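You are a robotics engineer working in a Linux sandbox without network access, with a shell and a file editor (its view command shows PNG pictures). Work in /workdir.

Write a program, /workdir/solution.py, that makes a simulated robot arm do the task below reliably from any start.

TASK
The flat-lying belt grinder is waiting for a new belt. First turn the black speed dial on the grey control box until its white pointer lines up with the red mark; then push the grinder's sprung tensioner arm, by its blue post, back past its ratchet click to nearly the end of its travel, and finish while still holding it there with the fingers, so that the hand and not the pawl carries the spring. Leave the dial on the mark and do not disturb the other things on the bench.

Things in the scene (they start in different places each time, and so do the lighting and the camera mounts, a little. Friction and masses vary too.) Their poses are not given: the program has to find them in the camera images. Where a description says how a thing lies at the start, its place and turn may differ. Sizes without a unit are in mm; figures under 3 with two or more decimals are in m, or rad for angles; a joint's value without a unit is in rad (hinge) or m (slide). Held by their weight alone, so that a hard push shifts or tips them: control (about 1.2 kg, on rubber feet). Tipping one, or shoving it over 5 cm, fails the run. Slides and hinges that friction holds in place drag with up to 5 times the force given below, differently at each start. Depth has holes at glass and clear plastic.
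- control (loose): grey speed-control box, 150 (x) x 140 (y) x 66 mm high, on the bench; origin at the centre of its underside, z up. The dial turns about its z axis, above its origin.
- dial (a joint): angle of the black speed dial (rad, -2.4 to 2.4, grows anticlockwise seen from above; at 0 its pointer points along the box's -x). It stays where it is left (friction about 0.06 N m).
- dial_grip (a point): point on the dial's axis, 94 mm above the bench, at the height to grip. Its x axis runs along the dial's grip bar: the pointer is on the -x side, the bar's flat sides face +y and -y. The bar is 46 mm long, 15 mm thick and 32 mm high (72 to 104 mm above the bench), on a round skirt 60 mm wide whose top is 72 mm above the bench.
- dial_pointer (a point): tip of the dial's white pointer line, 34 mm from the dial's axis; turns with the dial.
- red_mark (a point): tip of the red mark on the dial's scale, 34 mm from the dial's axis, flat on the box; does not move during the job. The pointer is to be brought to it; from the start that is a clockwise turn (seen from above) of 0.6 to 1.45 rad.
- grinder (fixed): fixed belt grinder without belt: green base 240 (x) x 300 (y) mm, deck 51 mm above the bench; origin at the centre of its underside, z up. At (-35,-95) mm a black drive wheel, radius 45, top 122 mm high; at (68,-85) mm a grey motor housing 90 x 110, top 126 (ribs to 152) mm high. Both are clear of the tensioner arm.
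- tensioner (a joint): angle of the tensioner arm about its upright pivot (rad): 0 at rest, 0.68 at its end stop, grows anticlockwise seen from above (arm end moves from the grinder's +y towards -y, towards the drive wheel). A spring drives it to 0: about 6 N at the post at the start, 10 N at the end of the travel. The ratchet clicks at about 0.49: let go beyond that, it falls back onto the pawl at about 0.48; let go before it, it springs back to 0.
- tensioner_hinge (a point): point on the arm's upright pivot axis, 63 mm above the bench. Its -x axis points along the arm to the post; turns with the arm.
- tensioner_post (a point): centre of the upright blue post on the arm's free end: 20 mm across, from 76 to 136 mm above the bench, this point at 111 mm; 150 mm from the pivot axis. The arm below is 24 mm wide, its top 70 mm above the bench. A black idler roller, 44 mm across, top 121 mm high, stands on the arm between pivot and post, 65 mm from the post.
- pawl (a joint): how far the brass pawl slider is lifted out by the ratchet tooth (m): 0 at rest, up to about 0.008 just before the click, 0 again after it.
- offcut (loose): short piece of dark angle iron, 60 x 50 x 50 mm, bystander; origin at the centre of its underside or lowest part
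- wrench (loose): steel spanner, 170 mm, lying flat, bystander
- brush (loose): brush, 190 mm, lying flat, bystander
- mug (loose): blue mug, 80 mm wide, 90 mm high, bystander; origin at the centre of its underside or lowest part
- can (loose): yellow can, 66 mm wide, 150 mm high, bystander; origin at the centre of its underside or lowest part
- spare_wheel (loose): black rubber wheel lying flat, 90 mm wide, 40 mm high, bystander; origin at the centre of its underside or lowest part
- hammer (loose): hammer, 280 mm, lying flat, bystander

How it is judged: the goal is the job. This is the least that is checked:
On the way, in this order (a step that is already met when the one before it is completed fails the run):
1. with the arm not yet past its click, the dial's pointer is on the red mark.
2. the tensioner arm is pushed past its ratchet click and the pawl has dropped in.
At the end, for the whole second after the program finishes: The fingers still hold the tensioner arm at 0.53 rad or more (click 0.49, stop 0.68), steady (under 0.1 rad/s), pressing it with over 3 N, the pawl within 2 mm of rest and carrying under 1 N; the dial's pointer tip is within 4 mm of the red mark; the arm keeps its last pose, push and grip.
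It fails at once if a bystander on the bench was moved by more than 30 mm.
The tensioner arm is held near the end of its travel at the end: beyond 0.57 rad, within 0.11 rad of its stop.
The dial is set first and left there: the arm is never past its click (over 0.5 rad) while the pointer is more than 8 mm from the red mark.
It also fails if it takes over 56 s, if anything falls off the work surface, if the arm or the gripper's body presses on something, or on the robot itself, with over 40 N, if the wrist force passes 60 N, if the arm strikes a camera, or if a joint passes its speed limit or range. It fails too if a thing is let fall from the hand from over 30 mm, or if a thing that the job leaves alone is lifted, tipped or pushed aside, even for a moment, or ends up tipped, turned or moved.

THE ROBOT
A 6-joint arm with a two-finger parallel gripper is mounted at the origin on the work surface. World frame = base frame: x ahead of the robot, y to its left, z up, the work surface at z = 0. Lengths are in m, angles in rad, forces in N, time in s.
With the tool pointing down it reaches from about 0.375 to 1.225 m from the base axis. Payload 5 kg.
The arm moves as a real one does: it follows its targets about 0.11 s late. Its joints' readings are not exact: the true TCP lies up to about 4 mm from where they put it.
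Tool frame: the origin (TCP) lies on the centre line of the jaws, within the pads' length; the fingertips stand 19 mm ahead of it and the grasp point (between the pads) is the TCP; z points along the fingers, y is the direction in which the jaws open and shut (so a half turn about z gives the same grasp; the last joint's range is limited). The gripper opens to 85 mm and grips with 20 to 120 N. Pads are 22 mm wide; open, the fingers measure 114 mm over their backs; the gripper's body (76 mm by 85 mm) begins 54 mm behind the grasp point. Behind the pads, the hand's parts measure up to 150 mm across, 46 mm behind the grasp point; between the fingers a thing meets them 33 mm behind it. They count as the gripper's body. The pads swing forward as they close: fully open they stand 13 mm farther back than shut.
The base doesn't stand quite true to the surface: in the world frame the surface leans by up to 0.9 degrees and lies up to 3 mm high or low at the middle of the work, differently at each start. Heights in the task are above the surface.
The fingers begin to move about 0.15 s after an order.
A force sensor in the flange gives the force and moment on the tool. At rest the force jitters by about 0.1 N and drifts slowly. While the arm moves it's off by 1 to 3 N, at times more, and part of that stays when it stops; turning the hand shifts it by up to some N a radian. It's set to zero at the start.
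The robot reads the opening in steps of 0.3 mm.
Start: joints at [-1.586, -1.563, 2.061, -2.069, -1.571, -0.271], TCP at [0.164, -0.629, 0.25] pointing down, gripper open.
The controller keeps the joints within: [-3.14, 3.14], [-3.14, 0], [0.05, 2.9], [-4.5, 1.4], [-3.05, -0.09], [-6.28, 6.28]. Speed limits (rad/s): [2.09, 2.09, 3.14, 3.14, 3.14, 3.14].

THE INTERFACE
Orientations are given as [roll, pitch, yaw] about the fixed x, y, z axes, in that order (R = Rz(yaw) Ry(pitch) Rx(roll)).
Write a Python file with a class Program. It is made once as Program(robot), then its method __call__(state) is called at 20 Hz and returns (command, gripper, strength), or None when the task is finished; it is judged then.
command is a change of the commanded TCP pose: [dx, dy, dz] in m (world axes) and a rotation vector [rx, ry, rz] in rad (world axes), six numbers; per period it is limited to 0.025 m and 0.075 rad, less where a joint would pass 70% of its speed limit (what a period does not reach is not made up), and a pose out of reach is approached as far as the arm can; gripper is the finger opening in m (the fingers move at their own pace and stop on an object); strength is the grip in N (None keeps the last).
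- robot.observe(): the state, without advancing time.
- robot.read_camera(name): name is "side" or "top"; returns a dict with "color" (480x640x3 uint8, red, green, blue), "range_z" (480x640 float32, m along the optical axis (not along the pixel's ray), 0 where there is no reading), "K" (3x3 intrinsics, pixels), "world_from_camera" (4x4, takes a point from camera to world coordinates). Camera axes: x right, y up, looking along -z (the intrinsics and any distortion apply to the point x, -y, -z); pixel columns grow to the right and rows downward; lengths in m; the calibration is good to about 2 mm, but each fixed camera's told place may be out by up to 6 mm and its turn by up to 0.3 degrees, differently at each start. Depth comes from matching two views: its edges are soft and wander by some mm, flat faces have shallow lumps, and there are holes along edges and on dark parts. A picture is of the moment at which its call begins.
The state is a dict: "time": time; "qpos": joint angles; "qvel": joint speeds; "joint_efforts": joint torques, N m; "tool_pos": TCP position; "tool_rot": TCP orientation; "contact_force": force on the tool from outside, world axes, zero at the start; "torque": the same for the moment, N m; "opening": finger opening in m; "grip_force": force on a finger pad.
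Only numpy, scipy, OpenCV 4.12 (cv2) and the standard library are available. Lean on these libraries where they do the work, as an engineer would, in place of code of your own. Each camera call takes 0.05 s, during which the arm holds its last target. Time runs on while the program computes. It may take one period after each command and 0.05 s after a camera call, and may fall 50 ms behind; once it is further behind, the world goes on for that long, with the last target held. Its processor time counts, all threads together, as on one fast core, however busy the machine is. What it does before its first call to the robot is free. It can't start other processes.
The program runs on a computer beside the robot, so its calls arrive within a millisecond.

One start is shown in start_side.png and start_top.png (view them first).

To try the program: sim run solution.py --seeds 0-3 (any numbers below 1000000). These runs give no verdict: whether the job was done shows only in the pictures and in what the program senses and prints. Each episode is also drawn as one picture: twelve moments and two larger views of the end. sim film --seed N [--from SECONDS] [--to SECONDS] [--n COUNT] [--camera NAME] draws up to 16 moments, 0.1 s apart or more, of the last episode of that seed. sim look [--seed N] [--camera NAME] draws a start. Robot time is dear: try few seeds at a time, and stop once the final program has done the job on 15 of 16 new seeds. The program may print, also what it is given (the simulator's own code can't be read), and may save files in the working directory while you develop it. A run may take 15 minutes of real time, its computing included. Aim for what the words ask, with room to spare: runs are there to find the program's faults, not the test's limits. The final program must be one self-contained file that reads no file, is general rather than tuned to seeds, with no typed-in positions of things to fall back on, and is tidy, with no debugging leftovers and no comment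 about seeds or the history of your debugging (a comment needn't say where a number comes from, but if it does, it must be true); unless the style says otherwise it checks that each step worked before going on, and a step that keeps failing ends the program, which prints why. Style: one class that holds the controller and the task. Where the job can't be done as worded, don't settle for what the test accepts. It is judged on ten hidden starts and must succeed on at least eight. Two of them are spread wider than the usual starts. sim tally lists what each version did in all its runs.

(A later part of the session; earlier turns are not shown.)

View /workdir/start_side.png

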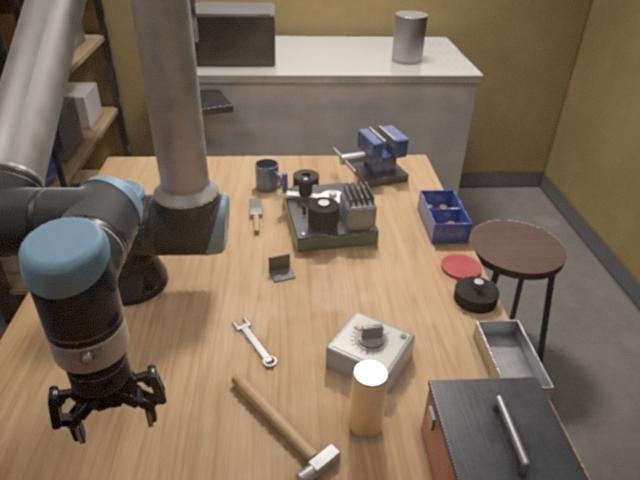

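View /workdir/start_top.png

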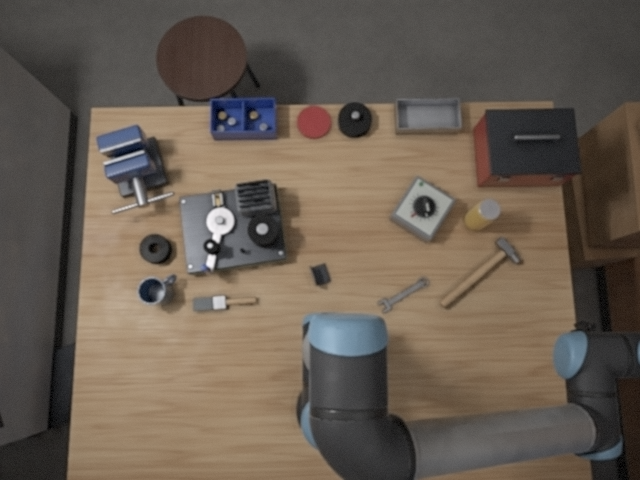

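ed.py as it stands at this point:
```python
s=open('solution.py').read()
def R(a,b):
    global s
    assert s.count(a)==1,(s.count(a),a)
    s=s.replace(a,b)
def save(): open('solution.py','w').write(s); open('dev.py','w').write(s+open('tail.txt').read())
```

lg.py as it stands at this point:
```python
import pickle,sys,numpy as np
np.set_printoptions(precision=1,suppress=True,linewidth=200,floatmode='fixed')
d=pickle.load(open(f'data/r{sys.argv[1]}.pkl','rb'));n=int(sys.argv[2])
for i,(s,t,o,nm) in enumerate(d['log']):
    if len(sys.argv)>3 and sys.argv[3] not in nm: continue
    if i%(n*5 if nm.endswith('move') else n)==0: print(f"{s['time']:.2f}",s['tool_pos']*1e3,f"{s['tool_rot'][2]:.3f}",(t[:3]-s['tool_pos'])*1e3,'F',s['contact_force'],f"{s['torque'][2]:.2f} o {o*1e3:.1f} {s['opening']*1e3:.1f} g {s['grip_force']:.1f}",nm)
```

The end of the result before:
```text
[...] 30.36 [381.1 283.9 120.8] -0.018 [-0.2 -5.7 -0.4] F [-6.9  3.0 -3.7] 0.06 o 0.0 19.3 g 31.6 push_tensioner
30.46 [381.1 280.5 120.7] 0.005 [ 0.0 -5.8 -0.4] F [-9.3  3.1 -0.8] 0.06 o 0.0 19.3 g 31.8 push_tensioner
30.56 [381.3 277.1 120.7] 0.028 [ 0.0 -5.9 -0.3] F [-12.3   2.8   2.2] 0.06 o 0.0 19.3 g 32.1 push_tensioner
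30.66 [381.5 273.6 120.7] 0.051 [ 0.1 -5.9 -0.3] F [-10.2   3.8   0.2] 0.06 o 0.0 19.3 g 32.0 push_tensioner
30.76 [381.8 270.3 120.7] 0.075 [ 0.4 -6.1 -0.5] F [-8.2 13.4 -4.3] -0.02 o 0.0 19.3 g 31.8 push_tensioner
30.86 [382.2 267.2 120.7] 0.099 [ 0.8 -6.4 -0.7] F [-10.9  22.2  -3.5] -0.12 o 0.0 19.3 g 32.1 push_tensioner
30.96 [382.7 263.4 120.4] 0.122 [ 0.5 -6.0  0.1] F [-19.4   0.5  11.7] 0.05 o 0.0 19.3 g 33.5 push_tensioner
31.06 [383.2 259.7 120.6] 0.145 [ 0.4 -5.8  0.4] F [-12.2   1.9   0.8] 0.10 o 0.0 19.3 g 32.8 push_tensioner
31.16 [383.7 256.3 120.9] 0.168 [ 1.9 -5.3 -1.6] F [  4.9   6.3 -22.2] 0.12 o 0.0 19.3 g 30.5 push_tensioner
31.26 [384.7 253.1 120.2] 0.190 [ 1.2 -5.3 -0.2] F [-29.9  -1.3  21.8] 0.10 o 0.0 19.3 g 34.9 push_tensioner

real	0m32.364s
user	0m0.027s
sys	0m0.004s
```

```bash
cd /workdir; python3 - <<'E'
import ed
from ed import R,save
s=ed.s
a=s.index('    def grip_post(');b=s.index('        angle = wrap(bearing(self.pose[:2] - pivot)')
R(s[a:b],'''    def cage_post(self, post, rest):
        """Stand the pads either side of the post, facing along its path.

        The post is left free to slide on the pads, so that a small error in the arc
        cannot strain the stiff arm against the pivot.
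        """
        yield from self.approach(post, POST_GRIP_HEIGHT, rest, 0.060)
        yield from self.centre_jaws(POST_WIDTH, SEEN_DOUBT, "post")
        self.strength = 80.0
        yield from self.set_jaws(POST_WIDTH + 0.003)

    def push_tensioner(self, rest):
        """Push the post along its arc past the click, grip it and check the hold."""
        start = self.target.copy()
        pivot = start[:2] - ARM_LENGTH * heading(rest)
        zero = yield from self.mean_force()
        for angle in HOLD_ANGLE * ease(4.0):
            if np.linalg.norm(self.force - zero) > JAM_FORCE:
                yield from self.halt(f"the tensioner jams at {angle:.2f} rad")
            self.target[:2] = pivot + ARM_LENGTH * heading(rest + angle)
            self.target[3] = start[3] + angle
            yield
        yield from self.grip(POST_WIDTH, 30.0, "post")
        load = (yield from self.mean_force()) - zero
''')
R('self.grip_post(','self.cage_post(')
R('FELT_DOUBT = 0.009      # the same, once the hand has touched the dial','FELT_DOUBT = 0.005      # the same for a place where the hand has been')
R('COLLISION_FORCE = 15.0\n','COLLISION_FORCE = 15.0\nJAM_FORCE = 40.0\n')
R('''                self.target = self.pose
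                yield
                raise Failure("the hand ran into something")
''','''                yield from self.halt("the hand ran into something")
''')
R('raise Failure("the dial binds")','yield from self.halt("the dial binds")')
R('''    def mean_force(''','''    def halt(self, reason):
        """Stop the arm where it is and give up."""
        self.target = self.pose
        yield
        raise Failure(reason)

    def mean_force(''')
R('return 0.001 * PERIOD','return 0.00015 * PERIOD')
save()
E
time sim run dev.py --seeds 0-2; python3 lg.py 2108683 2 push
```

```text
seed 0: ran (32.81 s, 0.26 s of it while the program computed)
  peaks (forces smoothed over 0.04 s; joint_speed as a share of its limit): {'wrist_N': 39.46, 'joint_speed': 0.42}
  printed:
    Pointer seen -0.023 rad from the mark
    Stopped: the tensioner jams at 0.40 rad
    KEY 2108683
seed 1: ran (55.88 s, 0.28 s of it while the program computed)
  peaks (forces smoothed over 0.04 s; joint_speed as a share of its limit): {'wrist_N': 7.57, 'joint_speed': 0.42}
  printed:
    Pointer seen -0.072 rad from the mark
    Stopped: out of time
    KEY 2129922
seed 2: ran (43.94 s, 0.29 s of it while the program computed)
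  peaks (forces smoothed over 0.04 s; joint_speed as a share of its limit): {'wrist_N': 40.19, 'joint_speed': 0.42}
  printed:
    Pointer seen -0.084 rad from the mark
    Pointer seen -0.056 rad from the mark
    Stopped: the tensioner jams at 0.40 rad
    KEY 2001120
seed 0 drawn, picture: /workdir/pics/film_13_0.png
seed 1 drawn, picture: /workdir/pics/film_13_1.png
seed 2 drawn, picture: /workdir/pics/film_13_2.png
3 run
28.96 [384.6 316.3 121.0] -0.239 [-0.0 -0.0 -0.0] F [-9.9 -3.1 -0.3] 0.07 o 23.0 23.1 g 0.0 push_tensioner/mean_force
29.06 [384.6 316.2 121.0] -0.239 [-0.0  0.0  0.0] F [-10.1  -2.9   0.2] 0.07 o 23.0 23.1 g 0.0 push_tensioner/mean_force
29.16 [384.6 316.2 121.0] -0.239 [-0.0 -0.2  0.0] F [-9.5 -3.5  0.2] 0.06 o 23.0 23.1 g 0.0 push_tensioner
29.26 [384.6 316.2 121.0] -0.239 [-0.1 -0.6 -0.0] F [-10.2  -2.9  -0.2] 0.07 o 23.0 23.1 g 0.0 push_tensioner
29.36 [384.5 315.8 121.0] -0.236 [-0.3 -1.1 -0.0] F [-10.0  -3.5   0.1] 0.07 o 23.0 23.1 g 0.0 push_tensioner
29.46 [384.4 315.2 121.0] -0.232 [-0.4 -1.5 -0.0] F [-10.5  -2.8  -0.0] 0.07 o 23.0 23.1 g 0.0 push_tensioner
29.56 [384.2 314.4 121.1] -0.226 [-0.5 -2.1 -0.1] F [-8.5  2.9 -3.3] 0.06 o 23.0 23.1 g 3.0 push_tensioner
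29.66 [384.0 313.2 121.1] -0.217 [-0.6 -2.6 -0.1] F [-7.4  2.1 -4.3] 0.04 o 23.0 23.1 g 3.0 push_tensioner
29.76 [383.7 311.7 121.1] -0.207 [-0.7 -3.0 -0.1] F [-7.2  3.1 -3.6] 0.05 o 23.0 23.1 g 3.1 push_tensioner
29.86 [383.4 310.0 121.1] -0.195 [-0.8 -3.4 -0.1] F [-6.0  3.5 -5.2] 0.03 o 23.0 23.1 g 3.5 push_tensioner
29.96 [383.0 308.0 121.1] -0.181 [-0.8 -3.7 -0.1] F [-5.2  3.6 -6.4] 0.03 o 23.0 23.1 g 3.7 push_tensioner
30.06 [382.6 305.8 121.1] -0.166 [-0.8 -4.0 -0.1] F [-5.7  2.4 -5.7] 0.02 o 23.0 23.1 g 3.5 push_tensioner
30.16 [382.3 303.4 121.1] -0.150 [-0.8 -4.3 -0.1] F [-5.6  2.6 -5.5] 0.02 o 23.0 23.1 g 3.5 push_tensioner
30.26 [381.9 300.7 121.1] -0.132 [-0.8 -4.6 -0.1] F [-5.6  3.3 -6.1] 0.03 o 23.0 23.1 g 3.6 push_tensioner
30.36 [381.6 298.0 121.1] -0.114 [-0.7 -4.8 -0.2] F [-5.3  2.2 -6.8] 0.02 o 23.0 23.1 g 3.7 push_tensioner
30.46 [381.3 295.0 121.2] -0.094 [-0.7 -5.1 -0.2] F [-5.3  2.2 -6.0] 0.02 o 23.0 23.1 g 3.8 push_tensioner
30.56 [381.1 292.0 121.2] -0.073 [-0.6 -5.3 -0.2] F [-6.0  2.3 -5.5] 0.02 o 23.0 23.1 g 3.9 push_tensioner
30.66 [380.9 288.8 121.2] -0.052 [-0.5 -5.4 -0.2] F [-5.5  2.5 -5.5] 0.02 o 23.0 23.1 g 4.0 push_tensioner
30.76 [380.8 285.5 121.2] -0.030 [-0.4 -5.6 -0.2] F [-5.8  3.4 -5.4] 0.02 o 23.0 23.1 g 4.1 push_tensioner
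30.86 [380.7 282.1 121.2] -0.007 [-0.3 -5.7 -0.2] F [-5.7  3.5 -5.7] 0.02 o 23.0 23.1 g 4.2 push_tensioner
30.96 [380.8 278.7 121.2] 0.016 [-0.2 -5.8 -0.3] F [-6.2  2.8 -4.3] 0.02 o 23.0 23.1 g 4.3 push_tensioner
31.06 [380.9 275.2 121.3] 0.039 [-0.1 -5.8 -0.3] F [-5.5  3.4 -5.6] 0.02 o 23.0 23.1 g 4.5 push_tensioner
31.16 [381.1 271.7 121.3] 0.063 [-0.0 -5.8 -0.3] F [-4.7  5.5 -6.2] 0.01 o 23.0 23.1 g 5.2 push_tensioner
31.26 [381.4 268.4 121.4] 0.087 [ 0.0 -6.1 -0.4] F [ -0.9  15.0 -12.7] -0.05 o 23.0 23.1 g 9.5 push_tensioner
31.36 [381.8 265.3 121.4] 0.110 [ 0.1 -6.4 -0.4] F [  1.8  23.9 -16.7] -0.09 o 23.0 23.1 g 14.1 push_tensioner

real	1m0.264s
user	0m0.027s
sys	0m0.008s
```

```bash
cd /workdir; python3 lg.py 2001120 1 push | tail -22; echo; python3 lg.py 2129922 6 | awk '$1>20' | head -60; python3 lg.py 2108683 1 push | tail -8
```

View /workdir/pics/film_13_0.png

```text
41.49 [359.3 300.2 120.5] -0.359 [-1.8 -4.5 -0.1] F [ 6.5  8.3 -7.7] -0.07 o 23.0 23.1 g 3.7 push_tensioner
41.54 [358.8 298.8 120.5] -0.349 [-1.8 -4.6 -0.1] F [ 7.5  7.2 -7.1] -0.06 o 23.0 23.1 g 3.7 push_tensioner
41.59 [358.3 297.4 120.5] -0.339 [-1.8 -4.7 -0.1] F [ 6.6  8.3 -7.5] -0.06 o 23.0 23.1 g 3.8 push_tensioner
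41.64 [357.8 295.9 120.5] -0.329 [-1.7 -4.8 -0.1] F [ 6.8  8.6 -7.6] -0.07 o 23.0 23.1 g 3.8 push_tensioner
41.69 [357.3 294.5 120.5] -0.319 [-1.7 -4.9 -0.1] F [ 6.7  8.5 -7.7] -0.07 o 23.0 23.1 g 3.9 push_tensioner
41.74 [356.8 293.0 120.5] -0.308 [-1.7 -5.0 -0.1] F [ 6.1  9.7 -7.9] -0.07 o 23.0 23.1 g 3.9 push_tensioner
41.79 [356.3 291.4 120.5] -0.297 [-1.7 -5.1 -0.1] F [ 6.5  9.5 -8.2] -0.06 o 23.0 23.1 g 4.0 push_tensioner
41.84 [355.9 289.9 120.5] -0.286 [-1.7 -5.2 -0.1] F [ 6.7  9.4 -8.7] -0.07 o 23.0 23.1 g 4.1 push_tensioner
41.89 [355.4 288.2 120.5] -0.275 [-1.6 -5.3 -0.1] F [ 6.3  9.7 -7.9] -0.07 o 23.0 23.1 g 4.1 push_tensioner
41.94 [355.0 286.6 120.5] -0.264 [-1.6 -5.4 -0.1] F [ 7.0 10.1 -7.8] -0.08 o 23.0 23.1 g 4.1 push_tensioner
41.99 [354.5 285.0 120.5] -0.252 [-1.5 -5.4 -0.1] F [ 7.0 10.4 -6.9] -0.08 o 23.0 23.1 g 4.2 push_tensioner
42.04 [354.1 283.3 120.5] -0.241 [-1.5 -5.5 -0.2] F [ 7.1 10.1 -7.5] -0.07 o 23.0 23.1 g 4.2 push_tensioner
42.09 [353.7 281.6 120.5] -0.229 [-1.4 -5.5 -0.2] F [ 6.5 10.6 -7.3] -0.08 o 23.0 23.1 g 4.3 push_tensioner
42.14 [353.4 279.9 120.5] -0.218 [-1.4 -5.6 -0.2] F [ 6.7 10.1 -8.4] -0.09 o 23.0 23.1 g 4.4 push_tensioner
42.19 [353.0 278.2 120.6] -0.206 [-1.3 -5.6 -0.2] F [ 7.9 11.0 -8.6] -0.08 o 23.0 23.1 g 4.5 push_tensioner
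42.24 [352.6 276.5 120.6] -0.194 [-1.3 -5.6 -0.2] F [ 7.9 10.4 -8.2] -0.09 o 23.0 23.1 g 4.6 push_tensioner
42.29 [352.3 274.8 120.6] -0.183 [-1.2 -5.7 -0.2] F [ 8.0 11.5 -7.8] -0.08 o 23.0 23.1 g 5.0 push_tensioner
42.34 [352.1 273.1 120.6] -0.171 [-1.2 -5.8 -0.2] F [ 10.7  15.8 -11.4] -0.12 o 23.0 23.1 g 7.2 push_tensioner
42.39 [351.9 271.5 120.6] -0.159 [-1.2 -5.9 -0.3] F [ 14.0  19.1 -15.1] -0.14 o 23.0 23.1 g 9.3 push_tensioner
42.44 [351.6 269.9 120.7] -0.147 [-1.2 -6.0 -0.3] F [ 16.0  25.2 -18.8] -0.15 o 23.0 23.1 g 12.0 push_tensioner
42.49 [351.4 268.3 120.7] -0.135 [-1.2 -6.2 -0.3] F [ 18.4  29.2 -22.0] -0.18 o 23.0 23.1 g 14.1 push_tensioner
42.54 [351.3 266.7 120.7] -0.124 [0.0 0.0 0.0] F [ 19.5  31.3 -23.9] -0.20 o 23.0 23.1 g 15.0 push_tensioner/halt

20.02 [530.3 300.8 102.4] -0.418 [-0.0 -0.2 -0.2] F [0.1 8.2 4.9] 0.32 o 45.0 13.9 g 58.2 turn_dial/set_jaws
20.32 [530.2 300.6 102.2] -0.418 [-0.0 -0.0 -0.0] F [2.5 5.8 0.3] 0.10 o 45.0 41.9 g 0.0 turn_dial/set_jaws
21.23 [530.7 300.8 246.3] -0.418 [-0.4 -0.1  3.7] F [2.2 5.2 0.0] 0.10 o 45.0 44.9 g 0.0 turn_dial/rise/move/wait
21.52 [530.3 300.5 250.0] -0.418 [ 0.5 -5.8 -0.0] F [ 2.8  6.1 -0.2] 0.11 o 45.0 44.9 g 0.0 uncover/move
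23.02 [465.1  -9.6 250.0] -0.418 [-0.0 -0.0 -0.0] F [2.9 6.1 0.4] 0.11 o 45.0 44.9 g 0.0 uncover/move/wait
24.77 [530.3 300.2 250.0] -0.493 [-0.0  0.6  0.0] F [ 3.6  5.1 -0.0] 0.09 o 45.0 44.9 g 0.0 approach/move/wait
26.27 [530.2 300.8 113.9] -0.494 [ 0.1  0.0 -9.9] F [3.8 4.5 0.1] 0.10 o 45.0 44.9 g 0.0 approach/move
26.57 [530.2 300.8 102.2] -0.494 [ 0.1  0.0 -0.1] F [2.8 4.8 0.3] 0.09 o 45.0 44.9 g 0.0 approach/move/wait
26.88 [530.3 300.8 102.1] -0.494 [-0.0 -0.0 -0.0] F [2.7 5.0 0.8] 0.09 o 25.0 44.9 g 0.0 turn_dial/centre_jaws/set_jaws
27.18 [530.3 300.8 102.1] -0.494 [-0.0 -0.0  0.0] F [3.0 4.9 0.6] 0.09 o 25.0 25.0 g 0.0 turn_dial/centre_jaws/mean_force
27.48 [530.3 300.8 102.1] -0.494 [-0.0 -0.0 -0.0] F [3.0 5.2 0.8] 0.09 o 22.0 23.9 g 0.0 turn_dial/centre_jaws
27.77 [530.3 300.8 102.1] -0.494 [ 0.0 -0.0  0.0] F [2.8 4.9 0.4] 0.09 o 19.0 20.9 g 0.0 turn_dial/centre_jaws
28.07 [530.3 300.8 102.1] -0.494 [-0.0 -0.0 -0.0] F [3.2 4.8 0.4] 0.09 o 16.0 18.0 g 0.0 turn_dial/centre_jaws
28.38 [530.3 300.8 102.2] -0.494 [-0.0 -0.0 -0.1] F [2.3 5.0 1.8] 0.30 o 13.0 16.0 g 18.5 turn_dial/centre_jaws
28.68 [530.3 300.8 102.2] -0.494 [-0.0 -0.0 -0.1] F [2.3 4.9 2.1] 0.30 o 10.0 16.0 g 18.5 turn_dial/centre_jaws
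28.98 [530.3 300.8 102.2] -0.494 [-0.0 -0.0 -0.1] F [2.3 4.8 2.4] 0.31 o 7.0 16.0 g 18.5 turn_dial/centre_jaws
29.27 [530.3 300.8 102.2] -0.494 [-0.0 -0.0 -0.1] F [2.2 5.1 2.2] 0.31 o 4.0 16.0 g 18.5 turn_dial/centre_jaws
29.57 [530.3 300.8 102.2] -0.494 [-0.0 -0.0 -0.1] F [2.3 4.9 2.4] 0.31 o 1.0 16.0 g 18.5 turn_dial/centre_jaws
29.88 [530.3 300.8 102.2] -0.494 [-0.0 -0.0 -0.1] F [2.2 4.8 1.7] 0.30 o -2.0 16.0 g 18.5 turn_dial/centre_jaws
30.18 [530.3 300.8 102.2] -0.494 [-0.0 -0.0 -0.1] F [2.3 5.2 2.0] 0.31 o -5.0 16.0 g 18.5 turn_dial/centre_jaws
30.48 [530.3 300.8 102.2] -0.494 [-0.0 -0.0 -0.1] F [2.5 5.2 2.3] 0.30 o -8.0 16.0 g 18.5 turn_dial/centre_jaws
30.77 [530.3 300.8 102.2] -0.494 [-0.0 -0.0 -0.1] F [2.1 4.9 2.0] 0.30 o -11.0 16.0 g 18.5 turn_dial/centre_jaws
31.07 [530.3 300.8 102.2] -0.494 [-0.0 -0.0 -0.1] F [2.3 5.1 2.0] 0.30 o -14.0 16.0 g 18.5 turn_dial/centre_jaws
31.38 [530.3 300.8 102.2] -0.494 [-0.0 -0.0 -0.1] F [2.3 4.8 1.8] 0.31 o -17.0 16.0 g 18.5 turn_dial/centre_jaws
31.68 [530.3 300.8 102.2] -0.494 [-0.0 -0.0 -0.1] F [2.3 5.1 2.0] 0.30 o -20.0 16.0 g 18.5 turn_dial/centre_jaws
31.98 [530.3 300.8 102.2] -0.494 [-0.0 -0.0 -0.1] F [2.3 5.2 2.4] 0.31 o -23.0 16.0 g 18.5 turn_dial/centre_jaws
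32.27 [530.3 300.8 102.2] -0.494 [-0.0 -0.0 -0.1] F [2.4 4.9 2.3] 0.30 o -26.0 16.0 g 18.5 turn_dial/centre_jaws
32.58 [530.3 300.8 102.2] -0.494 [-0.0 -0.0 -0.1] F [2.6 5.0 2.2] 0.30 o -29.0 16.0 g 18.5 turn_dial/centre_jaws
32.88 [530.3 300.8 102.2] -0.494 [-0.0 -0.0 -0.1] F [1.9 5.1 2.3] 0.30 o -32.0 16.0 g 18.5 turn_dial/centre_jaws
33.17 [530.3 300.8 102.2] -0.494 [-0.0 -0.0 -0.1] F [2.3 4.8 2.3] 0.30 o -35.0 16.0 g 18.5 turn_dial/centre_jaws
33.48 [530.3 300.8 102.2] -0.494 [-0.0 -0.0 -0.1] F [2.3 4.4 2.0] 0.30 o -38.0 16.0 g 18.5 turn_dial/centre_jaws
33.77 [530.3 300.8 102.2] -0.494 [-0.0 -0.0 -0.1] F [1.7 5.0 2.0] 0.30 o -41.0 16.0 g 18.5 turn_dial/centre_jaws
34.08 [530.3 300.8 102.2] -0.494 [-0.0 -0.0 -0.1] F [2.0 4.6 2.5] 0.31 o -44.0 16.0 g 18.5 turn_dial/centre_jaws
34.38 [530.3 300.8 102.2] -0.494 [-0.0 -0.0 -0.1] F [2.1 4.6 2.1] 0.30 o -47.0 16.0 g 18.5 turn_dial/centre_jaws
34.67 [530.3 300.8 102.2] -0.494 [-0.0 -0.0 -0.1] F [1.9 4.8 2.3] 0.31 o -50.0 16.0 g 18.5 turn_dial/centre_jaws
34.98 [530.3 300.8 102.2] -0.494 [-0.0 -0.0 -0.1] F [2.3 4.9 2.5] 0.30 o -53.0 16.0 g 18.5 turn_dial/centre_jaws
35.27 [530.3 300.8 102.2] -0.494 [-0.0 -0.0 -0.1] F [2.3 4.9 2.4] 0.30 o -56.0 16.0 g 18.5 turn_dial/centre_jaws
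35.58 [530.3 300.8 102.2] -0.494 [-0.0 -0.0 -0.1] F [2.3 5.1 2.3] 0.30 o -59.0 16.0 g 18.5 turn_dial/centre_jaws
35.88 [530.3 300.8 102.2] -0.494 [-0.0 -0.0 -0.1] F [2.3 4.9 2.3] 0.30 o -62.0 16.0 g 18.5 turn_dial/centre_jaws
36.17 [530.3 300.8 102.2] -0.494 [-0.0 -0.0 -0.1] F [2.4 4.8 2.2] 0.30 o -65.0 16.0 g 18.5 turn_dial/centre_jaws
36.48 [530.3 300.8 102.2] -0.494 [-0.0 -0.0 -0.1] F [2.1 5.0 1.9] 0.30 o -68.0 16.0 g 18.5 turn_dial/centre_jaws
36.77 [530.3 300.8 102.2] -0.494 [-0.0 -0.0 -0.1] F [2.2 5.0 2.1] 0.30 o -71.0 16.0 g 18.5 turn_dial/centre_jaws
37.08 [530.3 300.8 102.2] -0.494 [-0.0 -0.0 -0.1] F [2.2 5.0 2.5] 0.30 o -74.0 16.0 g 18.5 turn_dial/centre_jaws
37.38 [530.3 300.8 102.2] -0.494 [-0.0 -0.0 -0.1] F [2.3 5.0 2.0] 0.30 o -77.0 16.0 g 18.5 turn_dial/centre_jaws
37.67 [530.3 300.8 102.2] -0.494 [-0.0 -0.0 -0.1] F [2.2 5.1 2.0] 0.30 o -80.0 16.0 g 18.5 turn_dial/centre_jaws
37.98 [530.3 300.8 102.2] -0.494 [-0.0 -0.0 -0.1] F [2.3 5.0 2.2] 0.30 o -83.0 16.0 g 18.5 turn_dial/centre_jaws
38.27 [530.3 300.8 102.2] -0.494 [-0.0 -0.0 -0.1] F [2.5 4.9 2.2] 0.30 o -86.0 16.0 g 18.5 turn_dial/centre_jaws
38.58 [530.3 300.8 102.2] -0.494 [-0.0 -0.0 -0.1] F [2.5 5.0 2.4] 0.30 o -89.0 16.0 g 18.5 turn_dial/centre_jaws
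38.88 [530.3 300.8 102.2] -0.494 [-0.0 -0.0 -0.1] F [2.4 4.4 2.5] 0.30 o -92.0 16.0 g 18.5 turn_dial/centre_jaws
39.17 [530.3 300.8 102.2] -0.494 [-0.0 -0.0 -0.1] F [2.3 4.9 2.2] 0.30 o -95.0 16.0 g 18.5 turn_dial/centre_jaws
39.48 [530.3 300.8 102.2] -0.494 [-0.0 -0.0 -0.1] F [2.4 4.7 1.9] 0.31 o -98.0 16.0 g 18.5 turn_dial/centre_jaws
39.77 [530.3 300.8 102.2] -0.494 [-0.0 -0.0 -0.1] F [2.1 4.9 2.3] 0.30 o -101.0 16.0 g 18.5 turn_dial/centre_jaws
40.08 [530.3 300.8 102.2] -0.494 [-0.0 -0.0 -0.1] F [2.1 5.0 2.2] 0.30 o -104.0 16.0 g 18.5 turn_dial/centre_jaws
40.38 [530.3 300.8 102.2] -0.494 [-0.0 -0.0 -0.1] F [2.2 4.9 2.5] 0.31 o -107.0 16.0 g 18.5 turn_dial/centre_jaws
40.67 [530.3 300.8 102.2] -0.494 [-0.0 -0.0 -0.1] F [1.9 4.7 2.4] 0.30 o -110.0 16.0 g 18.5 turn_dial/centre_jaws
40.98 [530.3 300.8 102.2] -0.494 [-0.0 -0.0 -0.1] F [2.3 5.1 2.4] 0.31 o -113.0 16.0 g 18.5 turn_dial/centre_jaws
41.27 [530.3 300.8 102.2] -0.494 [-0.0 -0.0 -0.1] F [2.4 4.6 2.3] 0.31 o -116.0 16.0 g 18.5 turn_dial/centre_jaws
41.58 [530.3 300.8 102.2] -0.494 [-0.0 -0.0 -0.1] F [2.0 5.1 2.1] 0.31 o -119.0 16.0 g 18.5 turn_dial/centre_jaws
41.88 [530.3 300.8 102.2] -0.494 [-0.0 -0.0 -0.1] F [2.6 5.0 2.3] 0.31 o -122.0 16.0 g 18.5 turn_dial/centre_jaws
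42.17 [530.3 300.8 102.2] -0.494 [-0.0 -0.0 -0.1] F [2.3 4.8 2.1] 0.31 o -125.0 16.0 g 18.5 turn_dial/centre_jaws
31.06 [380.9 275.2 121.3] 0.039 [-0.1 -5.8 -0.3] F [-5.5  3.4 -5.6] 0.02 o 23.0 23.1 g 4.5 push_tensioner
31.11 [381.0 273.4 121.3] 0.051 [-0.1 -5.8 -0.3] F [-5.7  3.5 -5.7] 0.02 o 23.0 23.1 g 4.6 push_tensioner
31.16 [381.1 271.7 121.3] 0.063 [-0.0 -5.8 -0.3] F [-4.7  5.5 -6.2] 0.01 o 23.0 23.1 g 5.2 push_tensioner
31.21 [381.3 270.0 121.3] 0.075 [ 0.0 -5.9 -0.3] F [-2.7  9.5 -8.8] -0.02 o 23.0 23.1 g 7.3 push_tensioner
31.26 [381.4 268.4 121.4] 0.087 [ 0.0 -6.1 -0.4] F [ -0.9  15.0 -12.7] -0.05 o 23.0 23.1 g 9.5 push_tensioner
31.31 [381.6 266.8 121.4] 0.098 [ 0.1 -6.2 -0.4] F [  1.3  20.0 -14.9] -0.08 o 23.0 23.1 g 12.0 push_tensioner
31.36 [381.8 265.3 121.4] 0.110 [ 0.1 -6.4 -0.4] F [  1.8  23.9 -16.7] -0.09 o 23.0 23.1 g 14.1 push_tensioner
31.41 [382.0 263.7 121.4] 0.122 [0.0 0.0 0.0] F [  3.1  27.2 -17.9] -0.12 o 23.0 23.1 g 15.7 push_tensioner/halt
```

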